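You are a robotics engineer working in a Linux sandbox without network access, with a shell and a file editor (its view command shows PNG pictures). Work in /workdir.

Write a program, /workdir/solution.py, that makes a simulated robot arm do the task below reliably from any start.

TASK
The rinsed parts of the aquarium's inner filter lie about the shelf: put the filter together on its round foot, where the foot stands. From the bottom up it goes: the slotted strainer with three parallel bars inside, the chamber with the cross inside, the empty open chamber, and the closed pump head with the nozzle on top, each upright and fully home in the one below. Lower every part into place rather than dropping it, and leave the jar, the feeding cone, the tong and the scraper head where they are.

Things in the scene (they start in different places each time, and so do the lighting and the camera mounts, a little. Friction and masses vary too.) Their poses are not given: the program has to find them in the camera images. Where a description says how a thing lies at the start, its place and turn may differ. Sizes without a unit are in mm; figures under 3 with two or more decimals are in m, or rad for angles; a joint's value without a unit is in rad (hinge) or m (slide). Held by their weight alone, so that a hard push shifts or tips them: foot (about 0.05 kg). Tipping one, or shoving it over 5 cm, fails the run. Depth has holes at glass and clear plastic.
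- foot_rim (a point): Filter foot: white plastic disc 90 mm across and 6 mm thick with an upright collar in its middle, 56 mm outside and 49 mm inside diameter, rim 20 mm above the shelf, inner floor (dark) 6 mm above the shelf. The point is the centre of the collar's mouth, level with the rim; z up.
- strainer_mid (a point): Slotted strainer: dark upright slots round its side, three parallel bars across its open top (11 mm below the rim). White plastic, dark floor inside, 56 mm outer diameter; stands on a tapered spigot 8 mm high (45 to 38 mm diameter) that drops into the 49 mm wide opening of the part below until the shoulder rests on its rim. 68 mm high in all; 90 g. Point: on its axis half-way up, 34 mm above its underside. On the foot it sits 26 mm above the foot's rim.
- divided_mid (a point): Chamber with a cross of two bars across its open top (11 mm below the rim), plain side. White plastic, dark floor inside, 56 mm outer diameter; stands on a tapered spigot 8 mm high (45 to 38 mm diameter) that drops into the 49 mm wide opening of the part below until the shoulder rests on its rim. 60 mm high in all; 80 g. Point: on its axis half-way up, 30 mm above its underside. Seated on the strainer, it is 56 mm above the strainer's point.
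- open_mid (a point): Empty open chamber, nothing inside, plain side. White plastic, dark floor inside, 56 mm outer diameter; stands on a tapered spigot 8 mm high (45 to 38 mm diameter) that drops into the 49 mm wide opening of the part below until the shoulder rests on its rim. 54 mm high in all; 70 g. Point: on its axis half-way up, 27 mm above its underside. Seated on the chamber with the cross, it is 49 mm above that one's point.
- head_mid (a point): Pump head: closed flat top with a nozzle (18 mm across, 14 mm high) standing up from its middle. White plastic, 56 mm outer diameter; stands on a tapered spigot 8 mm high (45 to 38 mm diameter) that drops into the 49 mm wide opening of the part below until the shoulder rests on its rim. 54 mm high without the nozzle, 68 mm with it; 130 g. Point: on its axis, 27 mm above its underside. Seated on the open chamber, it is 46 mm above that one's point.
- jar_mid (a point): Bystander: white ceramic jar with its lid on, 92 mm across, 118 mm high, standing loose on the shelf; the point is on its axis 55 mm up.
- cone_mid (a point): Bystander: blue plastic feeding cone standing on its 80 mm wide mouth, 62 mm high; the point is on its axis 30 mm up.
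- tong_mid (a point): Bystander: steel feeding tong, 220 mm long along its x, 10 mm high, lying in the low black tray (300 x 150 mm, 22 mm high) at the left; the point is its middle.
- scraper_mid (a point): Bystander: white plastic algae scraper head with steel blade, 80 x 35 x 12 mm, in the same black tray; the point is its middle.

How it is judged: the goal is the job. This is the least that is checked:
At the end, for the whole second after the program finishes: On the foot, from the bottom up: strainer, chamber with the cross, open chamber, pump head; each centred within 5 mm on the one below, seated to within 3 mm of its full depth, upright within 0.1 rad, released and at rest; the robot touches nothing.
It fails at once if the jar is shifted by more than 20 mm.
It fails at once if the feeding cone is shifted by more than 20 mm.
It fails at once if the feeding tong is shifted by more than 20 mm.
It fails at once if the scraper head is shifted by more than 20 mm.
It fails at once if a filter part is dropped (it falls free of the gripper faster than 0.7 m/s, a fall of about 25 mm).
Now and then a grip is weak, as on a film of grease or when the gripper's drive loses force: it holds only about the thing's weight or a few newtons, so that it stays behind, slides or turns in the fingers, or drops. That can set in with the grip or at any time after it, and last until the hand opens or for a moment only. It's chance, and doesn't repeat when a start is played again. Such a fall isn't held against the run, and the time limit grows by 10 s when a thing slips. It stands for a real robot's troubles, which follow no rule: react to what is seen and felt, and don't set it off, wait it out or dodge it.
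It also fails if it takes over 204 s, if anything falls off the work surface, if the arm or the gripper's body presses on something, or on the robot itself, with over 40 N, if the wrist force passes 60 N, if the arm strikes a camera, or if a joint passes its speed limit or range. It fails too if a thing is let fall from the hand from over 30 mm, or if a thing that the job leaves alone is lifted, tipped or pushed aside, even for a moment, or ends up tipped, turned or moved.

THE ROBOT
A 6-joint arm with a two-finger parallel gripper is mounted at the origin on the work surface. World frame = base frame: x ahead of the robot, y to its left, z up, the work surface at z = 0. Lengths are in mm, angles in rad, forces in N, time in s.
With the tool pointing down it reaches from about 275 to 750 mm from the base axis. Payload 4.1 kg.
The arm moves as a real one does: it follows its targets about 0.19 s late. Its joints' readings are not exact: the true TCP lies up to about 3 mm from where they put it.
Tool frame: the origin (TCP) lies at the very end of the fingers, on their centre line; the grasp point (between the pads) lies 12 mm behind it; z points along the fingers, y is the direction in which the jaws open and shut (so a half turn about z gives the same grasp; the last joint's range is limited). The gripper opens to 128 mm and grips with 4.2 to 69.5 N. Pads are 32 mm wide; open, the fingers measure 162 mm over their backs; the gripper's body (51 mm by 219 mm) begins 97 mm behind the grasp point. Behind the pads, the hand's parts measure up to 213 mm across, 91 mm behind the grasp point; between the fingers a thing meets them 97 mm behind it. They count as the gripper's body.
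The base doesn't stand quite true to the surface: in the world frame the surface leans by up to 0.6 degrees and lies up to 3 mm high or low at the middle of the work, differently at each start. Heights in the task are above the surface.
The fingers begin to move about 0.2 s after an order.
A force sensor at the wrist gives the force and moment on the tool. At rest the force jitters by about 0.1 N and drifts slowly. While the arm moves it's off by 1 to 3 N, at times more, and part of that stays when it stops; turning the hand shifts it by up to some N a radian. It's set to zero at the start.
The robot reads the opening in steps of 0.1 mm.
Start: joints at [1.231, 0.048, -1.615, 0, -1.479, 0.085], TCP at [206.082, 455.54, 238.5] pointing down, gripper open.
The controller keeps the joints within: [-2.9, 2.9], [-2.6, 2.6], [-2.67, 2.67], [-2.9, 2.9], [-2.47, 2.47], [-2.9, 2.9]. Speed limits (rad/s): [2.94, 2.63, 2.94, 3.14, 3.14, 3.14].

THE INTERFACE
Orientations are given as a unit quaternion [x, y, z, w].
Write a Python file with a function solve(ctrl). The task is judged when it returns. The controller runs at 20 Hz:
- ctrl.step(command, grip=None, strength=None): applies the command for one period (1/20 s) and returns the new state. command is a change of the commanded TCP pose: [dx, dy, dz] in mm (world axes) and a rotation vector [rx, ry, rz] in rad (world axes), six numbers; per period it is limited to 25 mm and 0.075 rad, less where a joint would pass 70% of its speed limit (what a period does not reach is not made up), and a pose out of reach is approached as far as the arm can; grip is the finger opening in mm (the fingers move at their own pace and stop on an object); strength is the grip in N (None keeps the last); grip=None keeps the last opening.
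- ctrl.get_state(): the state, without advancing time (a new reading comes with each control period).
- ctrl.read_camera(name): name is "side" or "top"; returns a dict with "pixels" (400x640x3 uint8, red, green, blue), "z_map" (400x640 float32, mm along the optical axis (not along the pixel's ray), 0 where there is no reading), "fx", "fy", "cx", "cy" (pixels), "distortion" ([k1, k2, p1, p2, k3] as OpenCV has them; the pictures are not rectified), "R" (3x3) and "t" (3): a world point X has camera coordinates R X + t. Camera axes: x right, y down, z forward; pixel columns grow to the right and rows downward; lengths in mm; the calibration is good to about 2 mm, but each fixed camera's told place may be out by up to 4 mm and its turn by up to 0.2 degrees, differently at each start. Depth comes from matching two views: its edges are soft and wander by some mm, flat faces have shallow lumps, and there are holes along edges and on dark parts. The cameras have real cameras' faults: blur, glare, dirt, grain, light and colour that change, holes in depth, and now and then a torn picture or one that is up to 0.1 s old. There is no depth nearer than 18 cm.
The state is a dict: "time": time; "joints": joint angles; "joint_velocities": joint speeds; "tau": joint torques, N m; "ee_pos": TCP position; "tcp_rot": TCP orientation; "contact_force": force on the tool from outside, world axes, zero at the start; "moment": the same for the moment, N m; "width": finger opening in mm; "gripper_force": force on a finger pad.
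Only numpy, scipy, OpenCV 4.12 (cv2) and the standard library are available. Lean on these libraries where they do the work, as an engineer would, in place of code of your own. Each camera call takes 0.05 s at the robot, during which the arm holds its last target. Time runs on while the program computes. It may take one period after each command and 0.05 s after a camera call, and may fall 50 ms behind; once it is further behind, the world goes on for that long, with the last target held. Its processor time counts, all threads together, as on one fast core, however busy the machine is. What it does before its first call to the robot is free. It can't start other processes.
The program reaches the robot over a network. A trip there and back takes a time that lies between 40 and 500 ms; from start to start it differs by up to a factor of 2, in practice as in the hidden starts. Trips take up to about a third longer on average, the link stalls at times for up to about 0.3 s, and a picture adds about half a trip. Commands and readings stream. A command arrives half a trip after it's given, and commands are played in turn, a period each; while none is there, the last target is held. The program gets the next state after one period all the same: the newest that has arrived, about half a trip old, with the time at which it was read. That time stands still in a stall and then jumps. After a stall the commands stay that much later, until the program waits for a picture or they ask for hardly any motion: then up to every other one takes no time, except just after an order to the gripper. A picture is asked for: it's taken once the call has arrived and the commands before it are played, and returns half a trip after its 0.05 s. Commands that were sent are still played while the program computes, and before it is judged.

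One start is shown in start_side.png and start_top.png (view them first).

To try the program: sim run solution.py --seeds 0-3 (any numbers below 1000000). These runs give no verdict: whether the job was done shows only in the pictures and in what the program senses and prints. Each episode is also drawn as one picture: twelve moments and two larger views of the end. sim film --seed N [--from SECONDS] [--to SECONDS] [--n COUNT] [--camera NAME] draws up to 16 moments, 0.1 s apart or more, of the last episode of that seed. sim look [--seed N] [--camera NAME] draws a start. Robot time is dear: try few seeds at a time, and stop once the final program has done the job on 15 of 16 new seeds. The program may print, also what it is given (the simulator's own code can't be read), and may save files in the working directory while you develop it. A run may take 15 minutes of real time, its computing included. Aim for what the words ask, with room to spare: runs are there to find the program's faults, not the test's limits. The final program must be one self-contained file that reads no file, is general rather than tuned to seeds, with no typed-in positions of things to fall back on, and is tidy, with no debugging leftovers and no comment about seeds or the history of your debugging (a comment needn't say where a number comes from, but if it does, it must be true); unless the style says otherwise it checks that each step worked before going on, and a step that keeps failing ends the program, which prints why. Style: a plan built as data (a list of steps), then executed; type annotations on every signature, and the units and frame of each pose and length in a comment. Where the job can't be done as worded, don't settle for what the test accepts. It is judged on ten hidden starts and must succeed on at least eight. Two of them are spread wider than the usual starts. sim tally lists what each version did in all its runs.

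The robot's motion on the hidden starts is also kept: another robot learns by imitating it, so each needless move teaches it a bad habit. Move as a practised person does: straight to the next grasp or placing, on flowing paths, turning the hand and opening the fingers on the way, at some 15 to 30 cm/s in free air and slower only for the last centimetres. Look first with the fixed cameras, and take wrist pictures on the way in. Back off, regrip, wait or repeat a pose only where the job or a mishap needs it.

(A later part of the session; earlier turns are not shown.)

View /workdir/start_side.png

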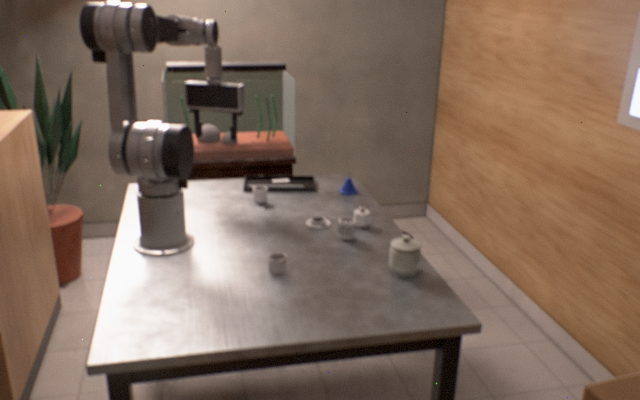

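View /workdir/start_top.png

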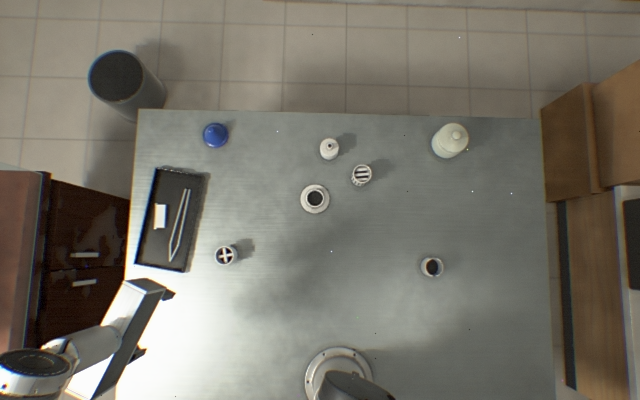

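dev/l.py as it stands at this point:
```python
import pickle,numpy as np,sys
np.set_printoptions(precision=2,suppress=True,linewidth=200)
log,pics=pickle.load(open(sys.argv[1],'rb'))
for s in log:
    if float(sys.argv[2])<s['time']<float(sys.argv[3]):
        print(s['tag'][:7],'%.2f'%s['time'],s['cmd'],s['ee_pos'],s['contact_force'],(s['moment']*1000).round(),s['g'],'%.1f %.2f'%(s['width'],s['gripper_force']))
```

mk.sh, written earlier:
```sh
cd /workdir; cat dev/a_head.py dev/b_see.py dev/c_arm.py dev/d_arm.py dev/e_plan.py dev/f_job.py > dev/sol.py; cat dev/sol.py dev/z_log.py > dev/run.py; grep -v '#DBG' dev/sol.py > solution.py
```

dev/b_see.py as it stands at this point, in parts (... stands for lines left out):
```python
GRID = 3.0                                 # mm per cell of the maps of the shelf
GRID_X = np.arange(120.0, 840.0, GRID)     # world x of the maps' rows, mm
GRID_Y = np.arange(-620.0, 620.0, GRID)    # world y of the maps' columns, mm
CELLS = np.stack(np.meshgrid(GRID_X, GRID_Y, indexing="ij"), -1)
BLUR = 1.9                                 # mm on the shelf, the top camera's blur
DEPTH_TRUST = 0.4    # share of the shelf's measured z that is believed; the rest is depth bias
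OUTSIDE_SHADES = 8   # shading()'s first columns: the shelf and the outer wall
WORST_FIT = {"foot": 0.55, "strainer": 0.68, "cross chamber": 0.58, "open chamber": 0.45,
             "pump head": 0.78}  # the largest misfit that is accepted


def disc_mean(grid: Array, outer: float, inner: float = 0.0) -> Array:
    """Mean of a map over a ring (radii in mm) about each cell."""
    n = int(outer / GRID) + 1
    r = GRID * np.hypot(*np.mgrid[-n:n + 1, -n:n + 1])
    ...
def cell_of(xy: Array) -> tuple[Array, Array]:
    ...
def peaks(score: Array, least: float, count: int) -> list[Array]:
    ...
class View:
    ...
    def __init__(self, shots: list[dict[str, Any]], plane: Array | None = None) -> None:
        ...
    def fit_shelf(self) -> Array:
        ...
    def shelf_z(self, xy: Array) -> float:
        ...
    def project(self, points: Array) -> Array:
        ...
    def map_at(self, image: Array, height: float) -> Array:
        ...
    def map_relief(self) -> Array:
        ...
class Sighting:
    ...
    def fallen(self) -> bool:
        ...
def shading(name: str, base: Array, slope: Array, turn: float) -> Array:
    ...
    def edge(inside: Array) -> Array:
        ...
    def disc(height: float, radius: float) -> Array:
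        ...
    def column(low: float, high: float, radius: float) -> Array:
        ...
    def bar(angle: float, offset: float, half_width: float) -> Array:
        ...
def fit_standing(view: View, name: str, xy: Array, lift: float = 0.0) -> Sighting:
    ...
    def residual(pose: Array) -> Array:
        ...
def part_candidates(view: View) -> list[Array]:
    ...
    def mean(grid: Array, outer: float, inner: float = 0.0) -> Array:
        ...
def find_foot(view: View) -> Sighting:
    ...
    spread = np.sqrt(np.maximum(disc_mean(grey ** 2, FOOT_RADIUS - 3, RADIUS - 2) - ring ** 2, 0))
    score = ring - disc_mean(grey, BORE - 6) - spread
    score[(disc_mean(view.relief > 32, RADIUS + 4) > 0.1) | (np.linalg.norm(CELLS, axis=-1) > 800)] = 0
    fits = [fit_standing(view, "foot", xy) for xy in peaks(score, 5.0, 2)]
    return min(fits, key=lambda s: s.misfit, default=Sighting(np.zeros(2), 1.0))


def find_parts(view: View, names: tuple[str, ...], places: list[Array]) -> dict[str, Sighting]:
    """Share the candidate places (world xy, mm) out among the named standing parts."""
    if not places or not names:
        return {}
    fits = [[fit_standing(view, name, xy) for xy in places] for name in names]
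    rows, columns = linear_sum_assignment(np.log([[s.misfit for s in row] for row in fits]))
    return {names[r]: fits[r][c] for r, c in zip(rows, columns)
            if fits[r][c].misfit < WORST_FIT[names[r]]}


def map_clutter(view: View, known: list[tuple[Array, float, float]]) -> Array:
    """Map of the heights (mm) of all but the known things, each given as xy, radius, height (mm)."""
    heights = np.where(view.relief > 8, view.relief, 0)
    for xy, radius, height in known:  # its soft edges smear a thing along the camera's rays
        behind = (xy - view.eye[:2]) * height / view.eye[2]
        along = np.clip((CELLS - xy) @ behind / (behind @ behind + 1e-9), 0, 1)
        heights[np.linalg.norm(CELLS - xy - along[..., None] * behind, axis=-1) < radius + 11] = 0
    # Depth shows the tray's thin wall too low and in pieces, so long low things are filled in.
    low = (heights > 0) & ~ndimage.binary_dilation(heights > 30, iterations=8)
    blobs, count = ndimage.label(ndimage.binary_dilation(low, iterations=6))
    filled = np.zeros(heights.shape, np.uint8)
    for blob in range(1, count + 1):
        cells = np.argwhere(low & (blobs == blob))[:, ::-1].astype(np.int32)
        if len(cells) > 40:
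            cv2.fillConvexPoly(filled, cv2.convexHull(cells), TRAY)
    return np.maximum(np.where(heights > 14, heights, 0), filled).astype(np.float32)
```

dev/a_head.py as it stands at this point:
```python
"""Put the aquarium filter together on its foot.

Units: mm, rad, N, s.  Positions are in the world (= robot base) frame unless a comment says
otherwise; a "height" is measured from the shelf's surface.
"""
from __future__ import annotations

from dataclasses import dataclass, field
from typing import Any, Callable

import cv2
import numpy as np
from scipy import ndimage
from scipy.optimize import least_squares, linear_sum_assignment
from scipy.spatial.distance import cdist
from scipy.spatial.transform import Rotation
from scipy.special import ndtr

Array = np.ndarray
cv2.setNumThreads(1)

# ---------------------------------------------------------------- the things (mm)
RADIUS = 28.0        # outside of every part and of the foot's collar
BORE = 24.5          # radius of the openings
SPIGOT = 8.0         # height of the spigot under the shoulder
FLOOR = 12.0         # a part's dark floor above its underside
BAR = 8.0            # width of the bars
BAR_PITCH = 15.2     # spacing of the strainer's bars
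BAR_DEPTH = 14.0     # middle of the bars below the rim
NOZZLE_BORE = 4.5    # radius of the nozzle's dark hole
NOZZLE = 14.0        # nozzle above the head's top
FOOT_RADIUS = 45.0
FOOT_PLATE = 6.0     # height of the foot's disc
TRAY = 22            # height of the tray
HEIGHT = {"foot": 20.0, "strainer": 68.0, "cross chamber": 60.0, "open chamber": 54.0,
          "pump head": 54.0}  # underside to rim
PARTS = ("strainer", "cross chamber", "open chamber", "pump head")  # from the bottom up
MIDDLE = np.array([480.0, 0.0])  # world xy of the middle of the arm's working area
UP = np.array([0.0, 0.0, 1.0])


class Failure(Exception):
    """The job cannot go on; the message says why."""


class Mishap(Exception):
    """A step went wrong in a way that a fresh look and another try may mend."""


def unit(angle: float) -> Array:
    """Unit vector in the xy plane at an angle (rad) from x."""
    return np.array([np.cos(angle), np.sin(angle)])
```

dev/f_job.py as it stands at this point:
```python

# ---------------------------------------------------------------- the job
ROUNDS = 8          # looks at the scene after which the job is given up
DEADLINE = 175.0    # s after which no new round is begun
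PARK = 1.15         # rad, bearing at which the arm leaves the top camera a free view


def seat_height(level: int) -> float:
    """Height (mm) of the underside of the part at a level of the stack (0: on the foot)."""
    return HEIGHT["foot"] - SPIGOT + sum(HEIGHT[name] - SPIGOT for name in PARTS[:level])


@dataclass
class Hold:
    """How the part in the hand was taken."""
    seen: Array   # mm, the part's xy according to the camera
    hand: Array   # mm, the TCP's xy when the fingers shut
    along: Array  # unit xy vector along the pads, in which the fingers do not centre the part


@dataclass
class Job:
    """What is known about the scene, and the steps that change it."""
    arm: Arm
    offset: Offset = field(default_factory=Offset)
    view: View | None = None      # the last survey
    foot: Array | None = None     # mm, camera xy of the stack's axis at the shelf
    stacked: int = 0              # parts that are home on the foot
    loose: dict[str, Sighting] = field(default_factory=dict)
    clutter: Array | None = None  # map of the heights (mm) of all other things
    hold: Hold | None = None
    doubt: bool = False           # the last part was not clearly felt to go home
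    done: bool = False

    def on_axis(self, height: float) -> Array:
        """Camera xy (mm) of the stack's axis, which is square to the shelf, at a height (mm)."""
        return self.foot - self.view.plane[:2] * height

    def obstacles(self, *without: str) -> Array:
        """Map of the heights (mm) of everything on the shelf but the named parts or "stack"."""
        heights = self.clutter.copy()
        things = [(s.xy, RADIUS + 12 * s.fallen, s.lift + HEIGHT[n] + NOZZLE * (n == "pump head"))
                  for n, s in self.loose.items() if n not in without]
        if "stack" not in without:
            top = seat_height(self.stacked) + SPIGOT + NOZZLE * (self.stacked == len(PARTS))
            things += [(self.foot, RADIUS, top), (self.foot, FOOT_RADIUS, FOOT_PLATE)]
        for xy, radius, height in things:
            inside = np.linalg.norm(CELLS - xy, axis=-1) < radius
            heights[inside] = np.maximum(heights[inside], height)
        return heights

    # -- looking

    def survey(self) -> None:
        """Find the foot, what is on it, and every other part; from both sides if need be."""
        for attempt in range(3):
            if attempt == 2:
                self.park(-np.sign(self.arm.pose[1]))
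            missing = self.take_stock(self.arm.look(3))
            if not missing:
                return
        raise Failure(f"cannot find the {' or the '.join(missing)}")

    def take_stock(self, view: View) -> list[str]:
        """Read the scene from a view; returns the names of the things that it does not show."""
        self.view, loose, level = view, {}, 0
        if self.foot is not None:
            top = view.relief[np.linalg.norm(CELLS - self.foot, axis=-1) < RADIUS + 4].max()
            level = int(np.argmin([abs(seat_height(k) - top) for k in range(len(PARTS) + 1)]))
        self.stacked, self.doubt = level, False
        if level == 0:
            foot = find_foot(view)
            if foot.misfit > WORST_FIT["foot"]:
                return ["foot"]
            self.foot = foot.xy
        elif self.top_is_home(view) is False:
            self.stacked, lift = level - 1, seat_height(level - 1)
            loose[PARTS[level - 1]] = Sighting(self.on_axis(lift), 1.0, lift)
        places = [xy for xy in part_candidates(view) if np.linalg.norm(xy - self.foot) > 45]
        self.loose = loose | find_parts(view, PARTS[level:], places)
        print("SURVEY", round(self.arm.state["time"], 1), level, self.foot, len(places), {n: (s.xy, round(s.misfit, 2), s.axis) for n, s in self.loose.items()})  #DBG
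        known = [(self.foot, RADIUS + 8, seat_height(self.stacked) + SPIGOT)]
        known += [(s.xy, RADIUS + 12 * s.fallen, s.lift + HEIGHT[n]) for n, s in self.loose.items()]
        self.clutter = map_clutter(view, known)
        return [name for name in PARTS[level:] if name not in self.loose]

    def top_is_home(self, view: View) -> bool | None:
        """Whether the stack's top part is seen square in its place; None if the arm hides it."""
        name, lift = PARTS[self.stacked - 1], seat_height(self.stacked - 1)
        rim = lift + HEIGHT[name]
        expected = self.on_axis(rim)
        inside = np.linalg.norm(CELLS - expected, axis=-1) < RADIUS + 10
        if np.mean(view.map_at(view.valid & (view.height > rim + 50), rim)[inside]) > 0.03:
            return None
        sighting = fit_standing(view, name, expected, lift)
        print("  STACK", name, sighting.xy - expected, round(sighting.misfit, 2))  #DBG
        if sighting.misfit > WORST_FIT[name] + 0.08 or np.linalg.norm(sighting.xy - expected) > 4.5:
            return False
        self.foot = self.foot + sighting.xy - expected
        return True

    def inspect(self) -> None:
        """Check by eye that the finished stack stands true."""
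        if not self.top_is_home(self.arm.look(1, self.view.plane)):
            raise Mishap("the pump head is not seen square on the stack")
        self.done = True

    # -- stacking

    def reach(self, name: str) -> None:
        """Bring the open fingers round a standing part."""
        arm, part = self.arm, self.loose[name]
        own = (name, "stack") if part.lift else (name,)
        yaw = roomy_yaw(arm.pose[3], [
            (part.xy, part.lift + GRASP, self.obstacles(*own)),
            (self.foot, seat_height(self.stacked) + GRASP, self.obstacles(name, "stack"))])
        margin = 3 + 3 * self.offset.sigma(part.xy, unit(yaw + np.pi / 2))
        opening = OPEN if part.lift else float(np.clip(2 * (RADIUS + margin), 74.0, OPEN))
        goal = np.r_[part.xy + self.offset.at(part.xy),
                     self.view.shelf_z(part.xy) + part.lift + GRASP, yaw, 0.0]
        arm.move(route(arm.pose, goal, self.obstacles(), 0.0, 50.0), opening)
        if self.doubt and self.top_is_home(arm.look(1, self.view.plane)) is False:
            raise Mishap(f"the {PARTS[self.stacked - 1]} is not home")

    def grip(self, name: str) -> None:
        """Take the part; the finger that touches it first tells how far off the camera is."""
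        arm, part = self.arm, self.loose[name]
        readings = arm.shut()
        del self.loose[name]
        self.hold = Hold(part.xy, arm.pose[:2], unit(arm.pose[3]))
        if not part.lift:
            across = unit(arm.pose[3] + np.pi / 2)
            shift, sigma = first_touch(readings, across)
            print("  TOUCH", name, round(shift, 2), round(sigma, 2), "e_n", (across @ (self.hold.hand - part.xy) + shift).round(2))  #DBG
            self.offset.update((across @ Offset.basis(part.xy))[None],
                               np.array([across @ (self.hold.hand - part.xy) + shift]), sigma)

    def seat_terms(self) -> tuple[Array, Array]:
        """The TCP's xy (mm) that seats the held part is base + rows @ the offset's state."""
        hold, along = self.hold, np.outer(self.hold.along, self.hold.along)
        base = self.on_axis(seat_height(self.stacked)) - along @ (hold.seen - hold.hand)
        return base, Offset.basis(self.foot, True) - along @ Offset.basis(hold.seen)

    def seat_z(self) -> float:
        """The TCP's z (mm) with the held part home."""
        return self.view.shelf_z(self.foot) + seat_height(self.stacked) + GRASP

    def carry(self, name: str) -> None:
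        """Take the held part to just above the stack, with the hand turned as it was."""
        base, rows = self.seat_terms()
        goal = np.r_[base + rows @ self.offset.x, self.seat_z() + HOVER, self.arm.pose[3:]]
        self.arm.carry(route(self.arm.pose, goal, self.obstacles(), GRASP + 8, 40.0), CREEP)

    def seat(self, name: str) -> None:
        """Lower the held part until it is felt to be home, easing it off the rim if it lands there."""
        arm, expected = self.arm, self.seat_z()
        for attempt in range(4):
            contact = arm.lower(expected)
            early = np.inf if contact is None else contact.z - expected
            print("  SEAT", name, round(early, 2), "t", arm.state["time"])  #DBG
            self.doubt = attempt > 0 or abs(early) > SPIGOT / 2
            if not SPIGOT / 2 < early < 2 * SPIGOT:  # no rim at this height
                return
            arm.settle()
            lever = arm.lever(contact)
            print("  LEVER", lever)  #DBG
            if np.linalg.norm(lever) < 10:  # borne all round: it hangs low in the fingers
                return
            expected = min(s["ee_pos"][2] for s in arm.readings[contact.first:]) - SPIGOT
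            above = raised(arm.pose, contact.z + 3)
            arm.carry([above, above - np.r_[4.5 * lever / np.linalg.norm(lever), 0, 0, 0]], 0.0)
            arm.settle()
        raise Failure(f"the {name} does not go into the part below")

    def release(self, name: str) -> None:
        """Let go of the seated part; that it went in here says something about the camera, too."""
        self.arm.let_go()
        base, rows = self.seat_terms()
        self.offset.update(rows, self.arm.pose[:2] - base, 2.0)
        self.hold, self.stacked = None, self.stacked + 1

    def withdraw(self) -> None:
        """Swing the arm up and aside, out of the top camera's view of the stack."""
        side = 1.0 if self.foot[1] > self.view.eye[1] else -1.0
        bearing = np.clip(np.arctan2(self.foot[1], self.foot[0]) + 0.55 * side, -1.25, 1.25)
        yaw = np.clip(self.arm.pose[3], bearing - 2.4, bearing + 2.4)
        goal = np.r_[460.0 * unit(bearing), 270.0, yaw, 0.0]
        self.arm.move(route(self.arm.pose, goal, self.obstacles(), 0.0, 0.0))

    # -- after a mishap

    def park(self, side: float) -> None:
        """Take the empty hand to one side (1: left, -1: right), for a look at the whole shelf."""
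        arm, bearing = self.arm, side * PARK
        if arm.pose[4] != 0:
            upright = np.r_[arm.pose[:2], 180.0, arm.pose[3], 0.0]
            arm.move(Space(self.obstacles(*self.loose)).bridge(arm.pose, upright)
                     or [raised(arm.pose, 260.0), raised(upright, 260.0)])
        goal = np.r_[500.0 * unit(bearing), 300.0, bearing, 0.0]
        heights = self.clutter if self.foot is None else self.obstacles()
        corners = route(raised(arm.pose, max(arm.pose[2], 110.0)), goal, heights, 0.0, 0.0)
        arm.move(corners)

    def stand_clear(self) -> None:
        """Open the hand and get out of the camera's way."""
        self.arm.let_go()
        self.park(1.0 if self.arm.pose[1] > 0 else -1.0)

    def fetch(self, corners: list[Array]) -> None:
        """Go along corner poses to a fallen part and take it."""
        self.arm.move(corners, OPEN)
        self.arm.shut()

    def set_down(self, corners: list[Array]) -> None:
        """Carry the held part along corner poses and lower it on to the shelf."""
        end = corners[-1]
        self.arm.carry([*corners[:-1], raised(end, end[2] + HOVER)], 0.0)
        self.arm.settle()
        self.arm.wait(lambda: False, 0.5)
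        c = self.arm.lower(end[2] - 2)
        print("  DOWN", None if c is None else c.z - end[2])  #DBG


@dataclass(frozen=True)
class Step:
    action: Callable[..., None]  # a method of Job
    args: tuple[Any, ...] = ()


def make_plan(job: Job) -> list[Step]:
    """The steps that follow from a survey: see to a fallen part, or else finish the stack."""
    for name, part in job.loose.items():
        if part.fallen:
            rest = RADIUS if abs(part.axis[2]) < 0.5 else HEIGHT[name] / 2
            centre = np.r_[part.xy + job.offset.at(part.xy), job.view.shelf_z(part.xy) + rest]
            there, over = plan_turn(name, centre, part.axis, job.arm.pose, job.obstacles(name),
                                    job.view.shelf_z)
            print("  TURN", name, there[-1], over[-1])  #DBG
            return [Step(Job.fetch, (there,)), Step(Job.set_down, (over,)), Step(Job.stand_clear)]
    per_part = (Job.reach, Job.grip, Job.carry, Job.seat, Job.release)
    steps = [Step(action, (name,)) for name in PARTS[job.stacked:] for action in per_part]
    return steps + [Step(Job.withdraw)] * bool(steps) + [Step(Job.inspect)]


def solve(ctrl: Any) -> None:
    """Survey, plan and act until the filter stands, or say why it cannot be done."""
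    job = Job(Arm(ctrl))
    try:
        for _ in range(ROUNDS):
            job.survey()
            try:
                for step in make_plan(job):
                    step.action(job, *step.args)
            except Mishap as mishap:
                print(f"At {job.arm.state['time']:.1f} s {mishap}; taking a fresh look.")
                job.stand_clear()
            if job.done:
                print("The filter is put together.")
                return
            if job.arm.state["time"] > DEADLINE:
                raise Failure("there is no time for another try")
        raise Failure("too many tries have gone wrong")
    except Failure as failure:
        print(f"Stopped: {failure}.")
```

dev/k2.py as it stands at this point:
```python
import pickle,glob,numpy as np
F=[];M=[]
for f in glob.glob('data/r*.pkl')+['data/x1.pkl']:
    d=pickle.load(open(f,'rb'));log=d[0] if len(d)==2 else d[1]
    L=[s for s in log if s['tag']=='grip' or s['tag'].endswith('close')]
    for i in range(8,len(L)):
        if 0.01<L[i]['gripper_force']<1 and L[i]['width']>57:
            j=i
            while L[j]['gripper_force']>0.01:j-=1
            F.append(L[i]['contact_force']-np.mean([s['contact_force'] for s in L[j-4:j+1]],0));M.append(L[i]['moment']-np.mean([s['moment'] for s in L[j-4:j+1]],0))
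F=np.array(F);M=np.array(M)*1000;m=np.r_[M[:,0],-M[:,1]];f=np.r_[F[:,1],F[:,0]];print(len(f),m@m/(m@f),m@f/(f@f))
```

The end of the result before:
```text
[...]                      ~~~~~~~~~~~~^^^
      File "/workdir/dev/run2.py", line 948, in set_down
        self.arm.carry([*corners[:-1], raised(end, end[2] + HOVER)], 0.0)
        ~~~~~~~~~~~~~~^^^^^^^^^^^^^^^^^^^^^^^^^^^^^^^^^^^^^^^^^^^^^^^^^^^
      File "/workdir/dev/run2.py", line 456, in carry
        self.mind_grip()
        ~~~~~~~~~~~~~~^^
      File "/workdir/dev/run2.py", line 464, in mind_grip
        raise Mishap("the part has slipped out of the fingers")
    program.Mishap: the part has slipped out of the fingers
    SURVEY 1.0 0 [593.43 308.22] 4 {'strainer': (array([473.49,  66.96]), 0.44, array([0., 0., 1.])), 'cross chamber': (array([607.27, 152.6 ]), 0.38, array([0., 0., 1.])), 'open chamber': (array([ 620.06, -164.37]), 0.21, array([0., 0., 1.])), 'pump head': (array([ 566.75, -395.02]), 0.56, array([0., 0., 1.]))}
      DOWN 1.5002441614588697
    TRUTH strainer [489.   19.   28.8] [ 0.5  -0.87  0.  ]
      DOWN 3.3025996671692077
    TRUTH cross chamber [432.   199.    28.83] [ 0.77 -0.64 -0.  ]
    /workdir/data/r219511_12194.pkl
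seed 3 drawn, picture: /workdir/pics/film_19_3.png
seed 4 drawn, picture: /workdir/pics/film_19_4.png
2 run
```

```bash
cd /workdir; python3 dev/l.py data/r219511_12194.pkl 29.6 34 | awk 'NR%2==0'; python3 - <<'E'
import sys,pickle;sys.path.insert(0,'/workdir/dev')
from sol import *
log,pics=pickle.load(open(f'/workdir/data/r219612_12193.pkl','rb'))
rows=[]
for k in (3,6):
    v=View([p[1] for p in pics[k:k+3]]);sl=np.s_[135:255,220:440]
    h=cv2.applyColorMap(np.clip((v.height+10)*255/90,0,255).astype(np.uint8),cv2.COLORMAP_TURBO);h[~v.valid]=0
    rows.append(np.hstack([cv2.resize(v.colour[sl][...,::-1].astype(np.uint8),None,fx=4,fy=4,interpolation=2),cv2.resize(h[sl],None,fx=4,fy=4,interpolation=0)]))
cv2.imwrite('/workdir/pics/m.png',np.vstack(rows))
E
```

View /workdir/pics/m.png

View /workdir/pics/film_19_4.png

```text
turn 29.69 [ 620.63 -168.65   90.92] [ 589.21 -109.85  130.09] [1.54 0.36 0.56] [739. 205.  10.] None 88.0 0.00
turn 29.78 [ 620.73 -168.86   66.94] [ 598.61 -127.88  127.02] [ 1.41 -0.63  0.92] [755. 179.  26.] None 88.0 0.00
turn 29.88 [ 620.73 -168.86   48.47] [ 608.26 -145.29  122.19] [ 1.11 -0.81  1.62] [743. 132.   7.] None 88.0 0.00
turn 29.98 [ 620.73 -168.86   36.52] [ 615.07 -157.22  114.2 ] [ 1.61 -0.38  1.36] [776.  99.  49.] None 88.0 0.00
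turn 30.07 [ 620.73 -168.86   29.21] [ 619.06 -164.7   101.3 ] [ 0.87 -0.19  1.15] [774. 100.  27.] None 88.0 0.00
turn 30.19 [ 620.73 -168.86   24.73] [ 620.76 -168.53   76.3 ] [ 0.79 -0.03  0.09] [895. 132.  19.] None 88.0 0.00
turn 30.27 [ 620.73 -168.86   22.69] [ 620.12 -169.36   59.5 ] [ 0.26  0.66 -0.35] [928. 146.   8.] None 88.0 0.00
turn 30.36 [ 620.73 -168.86   22.69] [ 619.34 -169.63   45.82] [ 0.22  1.16 -0.97] [920. 158.   8.] 85.00000000000001 88.0 0.00
turn 30.47 [ 620.73 -168.86   22.69] [ 619.62 -169.37   34.46] [ 0.86  0.71 -0.69] [938. 144.  14.] 82.00000000000001 88.0 0.00
turn 30.58 [ 620.73 -168.86   22.69] [ 620.41 -168.99   28.12] [0.48 0.56 0.05] [905. 139.  16.] 79.00000000000001 88.0 0.00
turn 30.68 [ 620.73 -168.86   22.69] [ 620.81 -168.83   25.59] [0.57 0.71 0.03] [908. 133.  15.] 76.00000000000001 88.0 0.00
turn 30.78 [ 620.73 -168.86   22.69] [ 621.13 -168.74   24.41] [0.35 0.49 0.28] [885. 151.  14.] 73.00000000000001 87.2 0.00
turn 30.88 [ 620.73 -168.86   22.69] [ 621.31 -168.71   24.09] [0.45 0.48 0.08] [889. 147.  20.] 70.00000000000001 84.6 0.00
turn 30.98 [ 620.73 -168.86   22.69] [ 621.28 -168.71   23.82] [ 0.19  0.43 -0.01] [889. 143.  17.] 67.00000000000001 81.8 0.00
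turn 31.07 [ 620.73 -168.86   22.69] [ 621.09 -168.76   23.41] [ 0.35  0.39 -0.12] [885. 138.  13.] 64.00000000000001 78.9 0.00
turn 31.16 [ 620.73 -168.86   22.69] [ 620.95 -168.8    23.09] [ 0.49  0.19 -0.02] [887. 161.   6.] 61.000000000000014 76.5 0.00
turn 31.29 [ 620.73 -168.86   22.69] [ 620.81 -168.84   22.82] [0.3  0.19 0.08] [891. 155.   1.] 58.000000000000014 72.5 0.00
turn 31.38 [ 620.73 -168.86   22.69] [ 620.79 -168.85   22.77] [ 0.29  0.22 -0.06] [883. 153.   4.] 55.000000000000014 69.9 0.00
turn 31.49 [ 620.73 -168.86   22.69] [ 620.79 -168.85   22.76] [ 0.41  0.23 -0.03] [895. 151.   3.] 46.0 66.4 0.00
turn 31.58 [ 620.73 -168.86   22.69] [ 620.8  -168.84   22.75] [0.48 0.11 0.05] [897. 116.  31.] None 63.7 0.07
turn 31.68 [ 620.73 -168.86   22.69] [ 620.81 -168.84   22.75] [0.51 0.25 0.19] [872. 110.  29.] None 60.6 0.08
turn 31.77 [ 620.73 -168.86   22.69] [ 620.81 -168.84   22.74] [0.56 0.16 0.15] [868.  97.  42.] None 57.9 0.12
turn 31.89 [ 620.73 -168.86   22.69] [ 620.8  -168.84   22.73] [0.36 0.13 0.59] [795. 138.  21.] None 55.1 8.99
turn 31.98 [ 620.73 -168.86   26.13] [ 620.8  -168.85   22.73] [0.45 0.26 0.5 ] [799. 126.  19.] None 55.1 8.99
turn 32.08 [ 620.74 -168.85   36.37] [ 620.79 -168.85   22.72] [0.14 0.08 0.04] [888. 168. -20.] None 54.6 5.82
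turn 32.19 [ 620.75 -168.84   53.47] [ 620.8  -168.84   22.72] [0.13 0.16 0.09] [880. 169. -22.] None 54.6 4.83
turn 32.26 [ 620.76 -168.82   77.33] [ 620.79 -168.84   22.71] [0.13 0.21 0.12] [901. 181. -15.] None 54.6 4.82
turn 32.38 [ 620.4  -168.79   99.59] [ 620.49 -169.02   24.  ] [ 0.34  0.18 -1.33] [1008.  146.   28.] None 54.6 4.81
turn 32.48 [ 618.72 -168.67  113.33] [ 619.24 -169.6    30.59] [ 0.33  0.29 -1.89] [1024.  176.    2.] None 54.6 4.81
turn 32.59 [ 615.57 -168.46  119.61] [ 619.   -170.03   46.68] [-0.73  0.12 -1.19] [1009.  186.   -7.] None 54.6 4.82
turn 32.69 [ 610.97 -168.17  119.96] [ 620.12 -169.71   69.02] [ 0.19  0.13 -0.1 ] [893. 153.  -1.] None 52.4 0.00
turn 32.76 [ 606.4  -167.87  119.96] [ 621.09 -169.15   84.88] [0.45 0.61 1.36] [832. 124.   7.] None 47.5 0.00
turn 32.89 [ 603.87 -167.71  119.96] [ 621.07 -167.22  108.99] [0.55 0.32 0.8 ] [819. 112.  31.] None 46.1 0.00
```

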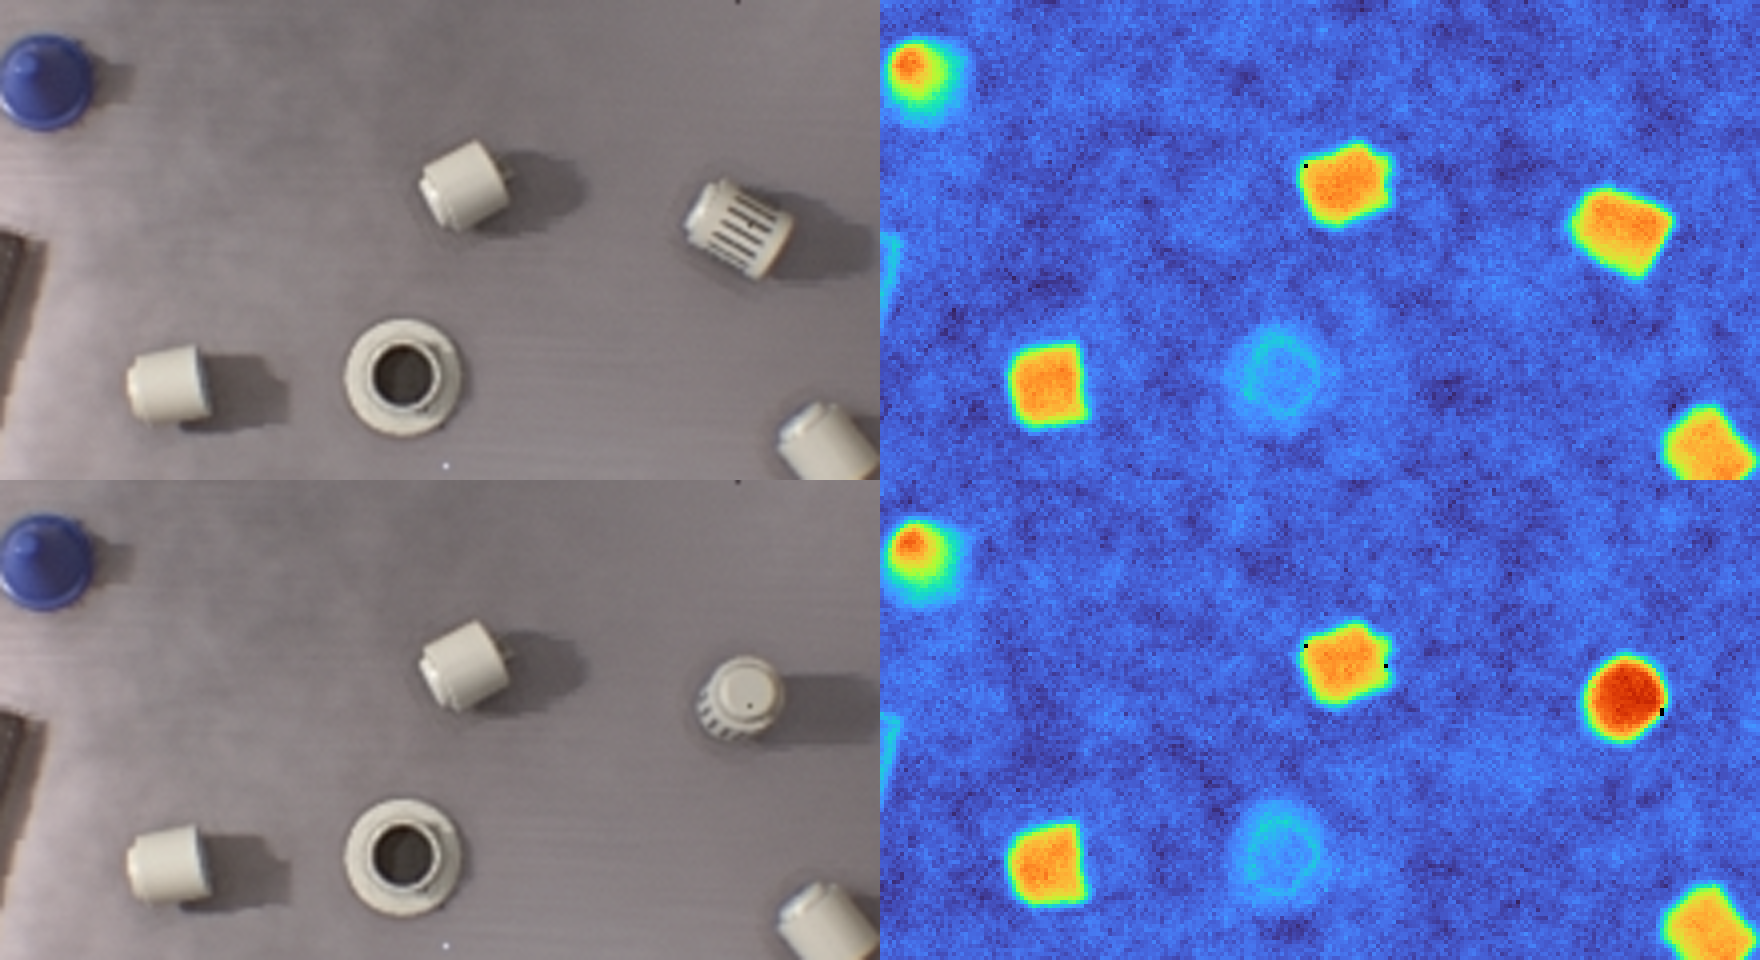

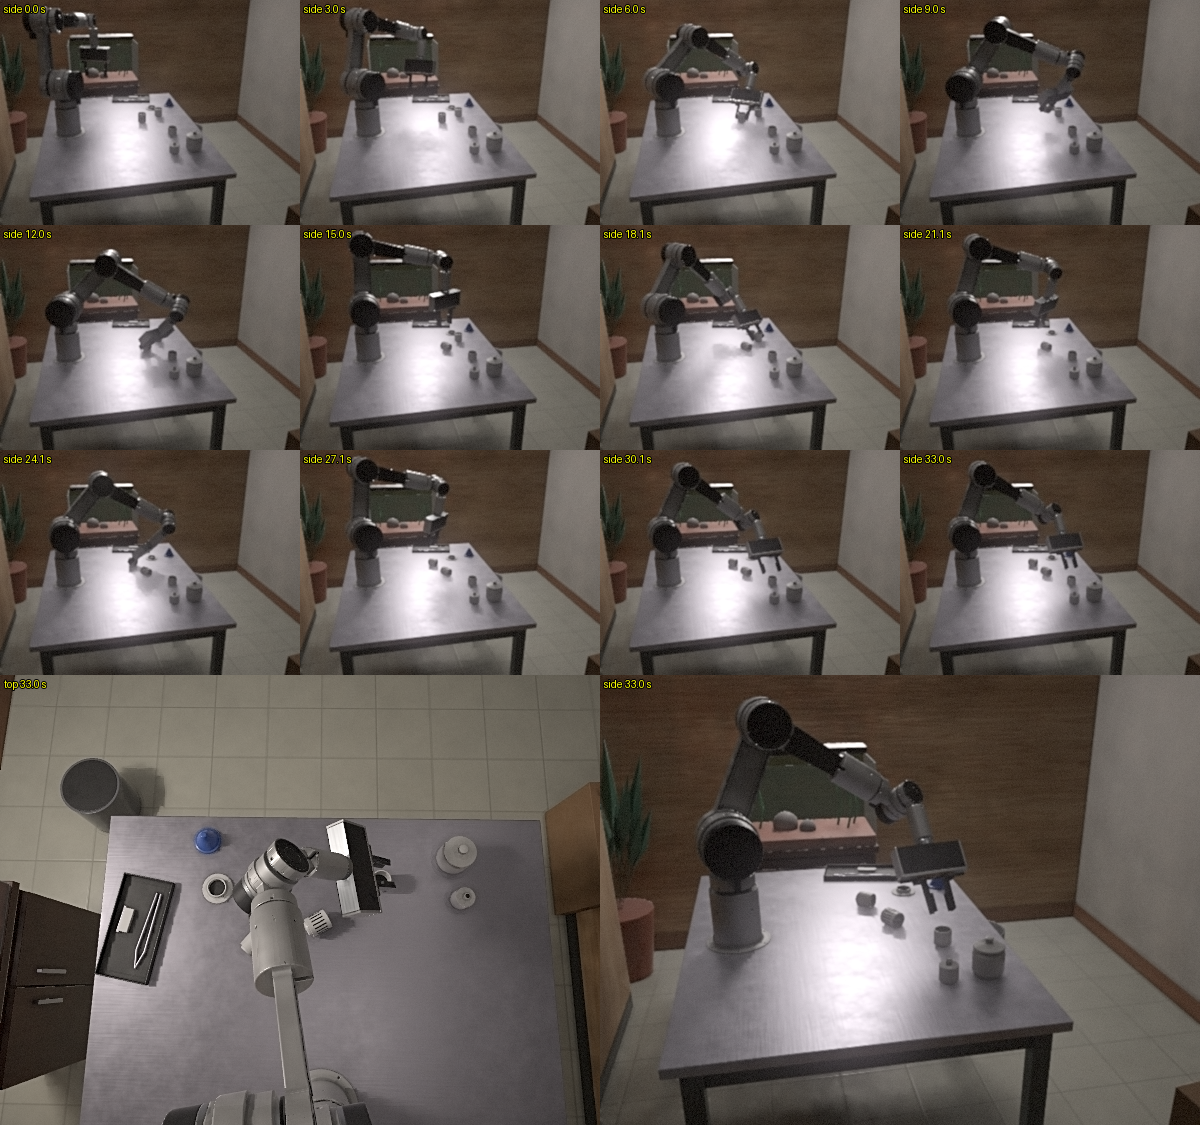

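```bash
cd /workdir; python3 - <<'E'
s=open('dev/b_see.py').read()
a=s.index("def find_parts");b=s.index("def map_clutter")
s=s[:a]+'''def cast(name: str, eye: Array, rays: Array, axis: Array) -> tuple[Array, Array]:
    """Ray-cast a part with its middle at the origin; eye in mm, rays with a z of 1.

    Returns each ray's z (mm) at the hit, nan for a miss, and a column per free shade of the part.
    """
    half = HEIGHT[name] / 2
    solids = [(RADIUS, SPIGOT - half, half), (21.0, -half, SPIGOT - half)]
    solids += [(9.0, half, half + NOZZLE)] * (name == "pump head")
    down = -rays
    eye_s, down_s = eye @ axis, down @ axis + 1e-9
    eye_r, down_r = eye - eye_s * axis, down - down_s[:, None] * axis
    a, b = (down_r ** 2).sum(1) + 1e-12, down_r @ eye_r
    depth, surface = np.full(len(rays), np.inf), np.full(len(rays), -1)
    for i, (radius, low, high) in enumerate(solids):
        root = np.sqrt(np.maximum(b * b - a * (eye_r @ eye_r - radius ** 2), 0))
        ends = (low - eye_s) / down_s, (high - eye_s) / down_s
        side, cap = (-b - root) / a, np.minimum(*ends)
        enter = np.maximum(side, cap)
        hit = (enter < np.minimum((root - b) / a, np.maximum(*ends))) & (enter < depth)
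        depth[hit], surface[hit] = enter[hit], 2 * i + (cap > side)[hit]
    found = surface >= 0
    depth[~found] = 0
    normal = (eye_r + depth[:, None] * down_r) / RADIUS
    mouth = (surface == 1) & (down_s < 0) & ((normal ** 2).sum(1) < (BORE / RADIUS) ** 2)
    mouth &= name != "pump head"
    shades = [(surface == i) & ~mouth for i in range(2 * len(solids))] + [mouth]
    shades += [(surface == 0) * n for n in normal.T] + [(surface == 2) * n for n in normal.T[:2]]
    z = eye[2] - depth - 25.0 * mouth * abs(axis[2])
    return np.where(found, z, np.nan), np.stack(shades, 1).astype(np.float32)


def fit_any_way_up(view: View, name: str, xy: Array) -> Sighting:
    """Fit a part near xy (mm) that may stand, stand on its head or lie, to picture and depth."""
    u, v = np.rint(view.project(np.r_[xy, 40.0])).astype(int)
    window = np.s_[max(v - 18, 0):v + 19, max(u - 18, 0):u + 19]
    grey, height, valid = view.grey[window], view.height[window], view.valid[window].ravel()
    slope = cv2.resize(view.slope[window], None, fx=2, fy=2).reshape(-1, 2)
    rays = np.c_[slope, np.ones(len(slope))]
    x, y = (g.ravel() / 18 - 1 for g in np.indices(grey.shape))
    near = x * x + y * y < 1.1

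    def as_seen(columns: Array, blur: float) -> Array:
        image = columns.reshape(2 * grey.shape[0], 2 * grey.shape[1], -1)
        image = cv2.GaussianBlur(image, (0, 0), blur)
        return cv2.resize(image, grey.shape[::-1]).reshape(grey.size, -1)

    def misfit(place: Array, axis: Array) -> float:
        rest = HEIGHT[name] / 2 if axis[2] else RADIUS
        z, shades = cast(name, view.eye - np.r_[place, view.shelf_z(xy) + rest], rays, axis)
        shades = as_seen(shades, 1.3)
        shelf = 1 - as_seen(np.isfinite(z).astype(np.float32), 1.3)
        a = np.c_[shades, shelf * np.c_[np.ones(len(x)), x, y, x * y, x * x - y * y]][near]
        seen = grey.ravel()[near]
        colour = a @ np.linalg.solve(a.T @ a + 1e-2 * np.eye(a.shape[1]), a.T @ seen) - seen
        depth = as_seen(np.nan_to_num(z + rest).astype(np.float32), 2.0)[:, 0] - height.ravel()
        return float(colour.var() / seen.var() + np.mean(depth[near & valid] ** 2) / 15.0 ** 2)

    def refine(axis_of: Callable[[float], Array], turn: float) -> Sighting:
        start = np.r_[xy, 20 * turn]
        fit = minimize(lambda p: misfit(p[:2], axis_of(p[2] / 20)), start, method="Nelder-Mead",
                       options={"initial_simplex": start + 4 * np.eye(4, 3, -1), "maxfev": 50})
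        return Sighting(fit.x[:2], float(np.sqrt(fit.fun)), 0.0, axis_of(fit.x[2] / 20))

    def level(turn: float) -> Array:
        return np.r_[unit(turn), 0.0]

    turns = sorted(np.arange(8) * np.pi / 8,
                   key=lambda t: min(misfit(xy, level(t)), misfit(xy, -level(t))))
    fits = [refine(level, turn + flip) for turn in turns[:2] for flip in (0.0, np.pi)]
    fits += [refine(lambda _: UP, 0.0), refine(lambda _: -UP, 0.0)]
    print("   ANY", name, [(f.xy, f.axis, round(f.misfit, 2)) for f in sorted(fits, key=lambda s: s.misfit)[:4]])  #DBG
    return min(fits, key=lambda s: s.misfit)


def share_out(names: list[str], places: list[Array],
              fit: Callable[[str, Array], Sighting]) -> dict[str, tuple[int, Sighting]]:
    """Pair names with places (world xy, mm) so that they fit best: the place's index and the fit."""
    if not names or not places:
        return {}
    fits = [[fit(name, xy) for xy in places] for name in names]
    rows, columns = linear_sum_assignment(np.log([[s.misfit for s in row] for row in fits]))
    return {names[r]: (c, fits[r][c]) for r, c in zip(rows, columns)}


def find_parts(view: View, names: list[str], places: list[Array],
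               disturbed: bool) -> dict[str, Sighting]:
    """Find the named parts among candidate places (world xy, mm).

    If the scene is disturbed, a part that is not plainly standing is tried every way up.
    """
    found, taken = {}, []
    standing = share_out(names, places, lambda name, xy: fit_standing(view, name, xy))
    for name, (index, sighting) in standing.items():
        plain = name != "pump head" or not disturbed  # a part's closed underside is much like it
        if sighting.misfit < WORST_FIT[name] and plain:
            found[name] = sighting
            taken.append(index)
    rest = [xy for index, xy in enumerate(places) if index not in taken]
    others = share_out([name for name in names if name not in found], rest,
                       lambda name, xy: fit_any_way_up(view, name, xy))
    for name, (_, sighting) in others.items():
        if sighting.misfit < WORST_FIT["fallen"]:
            found[name] = sighting if sighting.fallen else fit_standing(view, name, sighting.xy)
    return found


'''+s[b:]
s=s.replace('"pump head": 0.78}','"pump head": 0.78, "fallen": 0.9}')
open('dev/b_see.py','w').write(s)
s=open('dev/a_head.py').read().replace("linear_sum_assignment","linear_sum_assignment, minimize");open('dev/a_head.py','w').write(s)
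s=open('dev/f_job.py').read()
s=s.replace("find_parts(view, PARTS[level:], places)","find_parts(view, list(PARTS[level:]), places, disturbed)")
s=s.replace("""        self.view, loose, level = view, {}, 0
        if self.foot is not None:""","""        disturbed = self.clutter is not None
        self.view, loose, level = view, {}, 0
        if disturbed:""")
open('dev/f_job.py','w').write(s)
E
sh dev/mk.sh; cat > dev/t3.py <<'E'
import sys,pickle,glob,time;sys.path.insert(0,'/workdir/dev')
from sol import *
np.set_printoptions(precision=2,suppress=True,linewidth=200)
log,pics=pickle.load(open(f'/workdir/data/r219612_12193.pkl','rb'))
T={'strainer':[576,-164],'cross chamber':[396,-221],'open chamber':[447,274],'pump head':[597,52]}
for k in (3,6):
    v=View([p[1] for p in pics[k:k+3]]);c=part_candidates(v);print(c)
    for n in PARTS:
        xy=min(c,key=lambda p:np.linalg.norm(p-T[n]));t=time.process_time();fit_any_way_up(v,n,xy);print(round(time.process_time()-t,2),[round(fit_standing(v,m,xy).misfit,2) for m in PARTS])
print('standing')
for f in ('c09','c11','c13','c06'):
    v=View(pickle.load(open(f'data/{f}.pkl','rb'))['top']);ps=find_parts(v,list(PARTS),part_candidates(v),False)
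    for n,s in ps.items(): fit_any_way_up(v,n,s.xy+2)
print('crooked')
shots,log,pics=pickle.load(open('data/x1.pkl','rb'))
j=Job(None);j.view=View(shots);j.foot=np.array([498.7,194.7])
for k,i in ((1,2),(2,4),(3,6),(4,8)):
    j.stacked=k;print(j.top_is_home(View([pics[i][1]],j.view.plane)))
E
OMP_NUM_THREADS=1 python3 dev/t3.py | sed 's/array//g'
```

```text
[([438., 268.]), ([ 399., -224.]), ([597.,  49.]), ([ 567., -161.])]
   ANY strainer [(([ 570.49, -160.95]), ([-0.45, -0.89,  0.  ]), 0.58), (([ 570.4 , -160.85]), ([-0.48, -0.88,  0.  ]), 0.58), (([ 569.43, -162.01]), ([0.47, 0.88, 0.  ]), 0.65), (([ 569.83, -162.17]), ([0.47, 0.88, 0.  ]), 0.66)]
1.54 [0.8, 0.82, 0.86, 0.94]
   ANY cross chamber [(([ 401.47, -226.02]), ([-0.8, -0.6,  0. ]), 0.32), (([ 401.36, -226.37]), ([-0.81, -0.58,  0.  ]), 0.32), (([ 399.2 , -227.52]), ([0.79, 0.62, 0.  ]), 0.37), (([ 399.42, -227.68]), ([0.79, 0.62, 0.  ]), 0.37)]
1.86 [0.72, 0.73, 0.74, 0.71]
   ANY open chamber [(([439.29, 271.14]), ([ 0.22, -0.98,  0.  ]), 0.42), (([439.77, 271.19]), ([ 0.19, -0.98,  0.  ]), 0.42), (([440.19, 269.17]), ([-0.25,  0.97,  0.  ]), 0.48), (([440.  , 269.14]), ([-0.24,  0.97,  0.  ]), 0.48)]
0.98 [0.75, 0.77, 0.8, 0.84]
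   ANY pump head [(([597.74,  52.19]), ([ 0.49, -0.87,  0.  ]), 0.36), (([597.86,  52.03]), ([ 0.48, -0.88,  0.  ]), 0.36), (([600.95,  47.01]), ([-0.51,  0.86,  0.  ]), 0.5), (([600.4 ,  46.73]), ([-0.46,  0.89,  0.  ]), 0.5)]
1.68 [0.67, 0.67, 0.72, 0.72]
[([ 576., -164.]), ([438., 268.]), ([ 399., -224.]), ([597.,  49.])]
   ANY strainer [(([ 575.19, -162.9 ]), ([-0., -0., -1.]), 0.51), (([ 576.77, -165.44]), ([-0.82,  0.57,  0.  ]), 0.78), (([ 577.03, -165.41]), ([-0.83,  0.55,  0.  ]), 0.78), (([ 574.61, -161.54]), ([0., 0., 1.]), 0.8)]
1.92 [0.88, 0.89, 0.92, 0.78]
   ANY cross chamber [(([ 401.87, -226.54]), ([-0.8 , -0.61,  0.  ]), 0.3), (([ 401.93, -226.66]), ([-0.79, -0.61,  0.  ]), 0.31), (([ 399.46, -227.86]), ([0.79, 0.62, 0.  ]), 0.35), (([ 399.34, -227.66]), ([0.79, 0.62, 0.  ]), 0.35)]
1.45 [0.72, 0.73, 0.74, 0.71]
   ANY open chamber [(([439.23, 271.34]), ([ 0.22, -0.98,  0.  ]), 0.41), (([439.15, 271.43]), ([ 0.21, -0.98,  0.  ]), 0.41), (([439.99, 269.52]), ([-0.22,  0.98,  0.  ]), 0.49), (([439.89, 269.46]), ([-0.27,  0.96,  0.  ]), 0.5)]
1.73 [0.75, 0.78, 0.8, 0.84]
   ANY pump head [(([598.61,  51.93]), ([ 0.48, -0.88,  0.  ]), 0.33), (([598.56,  51.87]), ([ 0.48, -0.88,  0.  ]), 0.33), (([601.52,  46.61]), ([-0.45,  0.89,  0.  ]), 0.47), (([601.52,  46.89]), ([-0.45,  0.89,  0.  ]), 0.47)]
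2.13 [0.68, 0.67, 0.72, 0.72]
standing
   ANY strainer [(([ 418.76, -250.2 ]), ([0., 0., 1.]), 0.89), (([ 419.11, -251.5 ]), ([-0., -0., -1.]), 1.08), (([ 419.52, -254.  ]), ([-0.21,  0.98,  0.  ]), 1.13), (([ 419.42, -253.51]), ([-0.17,  0.99,  0.  ]), 1.14)]
   ANY cross chamber [(([531.08, -81.19]), ([0., 0., 1.]), 0.85), (([532.73, -81.23]), ([-0., -0., -1.]), 1.1), (([533.71, -82.68]), ([-0.7 ,  0.71,  0.  ]), 1.21), (([533.06, -81.77]), ([-0.65,  0.76,  0.  ]), 1.21)]
   ANY open chamber [(([ 678.7, -200.7]), ([0., 0., 1.]), 0.61), (([ 680.5 , -201.12]), ([-0., -0., -1.]), 0.95), (([ 682.16, -205.12]), ([0.56, 0.83, 0.  ]), 1.07), (([ 683.81, -203.75]), ([-0.73, -0.69,  0.  ]), 1.08)]
   ANY pump head [(([626.85, 190.98]), ([0., 0., 1.]), 0.57), (([628.13, 191.72]), ([-0., -0., -1.]), 0.63), (([626.04, 194.07]), ([ 0.88, -0.47,  0.  ]), 0.63), (([626.54, 194.23]), ([ 0.83, -0.55,  0.  ]), 0.63)]
   ANY strainer [(([426.35, -55.45]), ([0., 0., 1.]), 0.93), (([428.73, -58.17]), ([-0.96,  0.27,  0.  ]), 1.2), (([428.29, -58.  ]), ([-0.97,  0.23,  0.  ]), 1.2), (([426.7 , -57.22]), ([ 0.98, -0.22,  0.  ]), 1.2)]
   ANY cross chamber [(([602.38, -65.23]), ([0., 0., 1.]), 0.78), (([603.66, -65.63]), ([-0., -0., -1.]), 1.02), (([605.7 , -66.28]), ([-0.53, -0.85,  0.  ]), 1.06), (([605.51, -66.31]), ([-0.3 , -0.95,  0.  ]), 1.07)]
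   ANY open chamber [(([569.1 , 186.37]), ([0., 0., 1.]), 0.54), (([569.3 , 185.82]), ([-0., -0., -1.]), 0.97), (([571.64, 186.22]), ([-0.61,  0.79,  0.  ]), 1.1), (([570.71, 189.46]), ([ 0.38, -0.93,  0.  ]), 1.1)]
   ANY pump head [(([560.87,  15.67]), ([0., 0., 1.]), 0.55), (([562.35,  15.1 ]), ([-0., -0., -1.]), 0.58), (([563.53,  17.46]), ([-0.06, -1.  ,  0.  ]), 0.7), (([563.25,  13.45]), ([0.17, 0.99, 0.  ]), 0.7)]
   ANY strainer [(([443.88, 215.32]), ([0., 0., 1.]), 0.79), (([445.  , 217.81]), ([-0.56, -0.83,  0.  ]), 1.02), (([445.59, 217.98]), ([-0.53, -0.85,  0.  ]), 1.03), (([443.57, 215.37]), ([0.49, 0.87, 0.  ]), 1.06)]
   ANY cross chamber [(([422.65, -83.27]), ([0., 0., 1.]), 0.86), (([424.42, -84.85]), ([-0., -0., -1.]), 1.11), (([420.93, -83.88]), ([ 0.42, -0.91,  0.  ]), 1.18), (([421.27, -84.04]), ([ 0.47, -0.89,  0.  ]), 1.18)]
   ANY open chamber [(([583.88, 237.81]), ([0., 0., 1.]), 0.5), (([585.31, 238.63]), ([-0., -0., -1.]), 0.98), (([586.19, 241.58]), ([ 0.57, -0.82,  0.  ]), 1.05), (([587.84, 239.31]), ([-0.79,  0.62,  0.  ]), 1.05)]
   ANY pump head [(([581.68, -20.74]), ([0., 0., 1.]), 0.57), (([583.12, -21.02]), ([-0., -0., -1.]), 0.61), (([580.49, -19.18]), ([ 0.83, -0.56,  0.  ]), 0.71), (([584.81, -22.91]), ([-0.69,  0.73,  0.  ]), 0.73)]
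   ANY strainer [(([513.16, 388.9 ]), ([0., 0., 1.]), 0.74), (([515.45, 392.01]), ([-0., -1.,  0.]), 0.94), (([515.96, 392.5 ]), ([-0.08, -1.  ,  0.  ]), 0.95), (([514.87, 388.39]), ([0.16, 0.99, 0.  ]), 0.97)]
   ANY cross chamber [(([428.7 ,  91.04]), ([0., 0., 1.]), 0.89), (([429.51,  91.64]), ([-0., -0., -1.]), 1.19), (([428.1 ,  91.88]), ([0.99, 0.15, 0.  ]), 1.24), (([428.22,  91.91]), ([0.98, 0.22, 0.  ]), 1.24)]
   ANY open chamber [(([635.28, 189.08]), ([0., 0., 1.]), 0.59), (([636.39, 189.66]), ([-0., -0., -1.]), 0.98), (([640.99, 189.43]), ([-0.61,  0.79,  0.  ]), 1.12), (([638.57, 191.8 ]), ([ 0.33, -0.94,  0.  ]), 1.13)]
   ANY pump head [(([650.62, -73.4 ]), ([0., 0., 1.]), 0.52), (([651.45, -73.7 ]), ([-0., -0., -1.]), 0.59), (([655.12, -75.62]), ([-0.84,  0.55,  0.  ]), 0.74), (([652.89, -70.77]), ([ 0.17, -0.99,  0.  ]), 0.76)]
crooked
  STACK strainer [ 5.72 -5.36] 0.67
False
  STACK cross chamber [4.45 0.32] 0.57
True
  STACK open chamber [-2.34 -0.61] 0.38
True
  STACK pump head [-6.19 -0.39] 0.72
False
```

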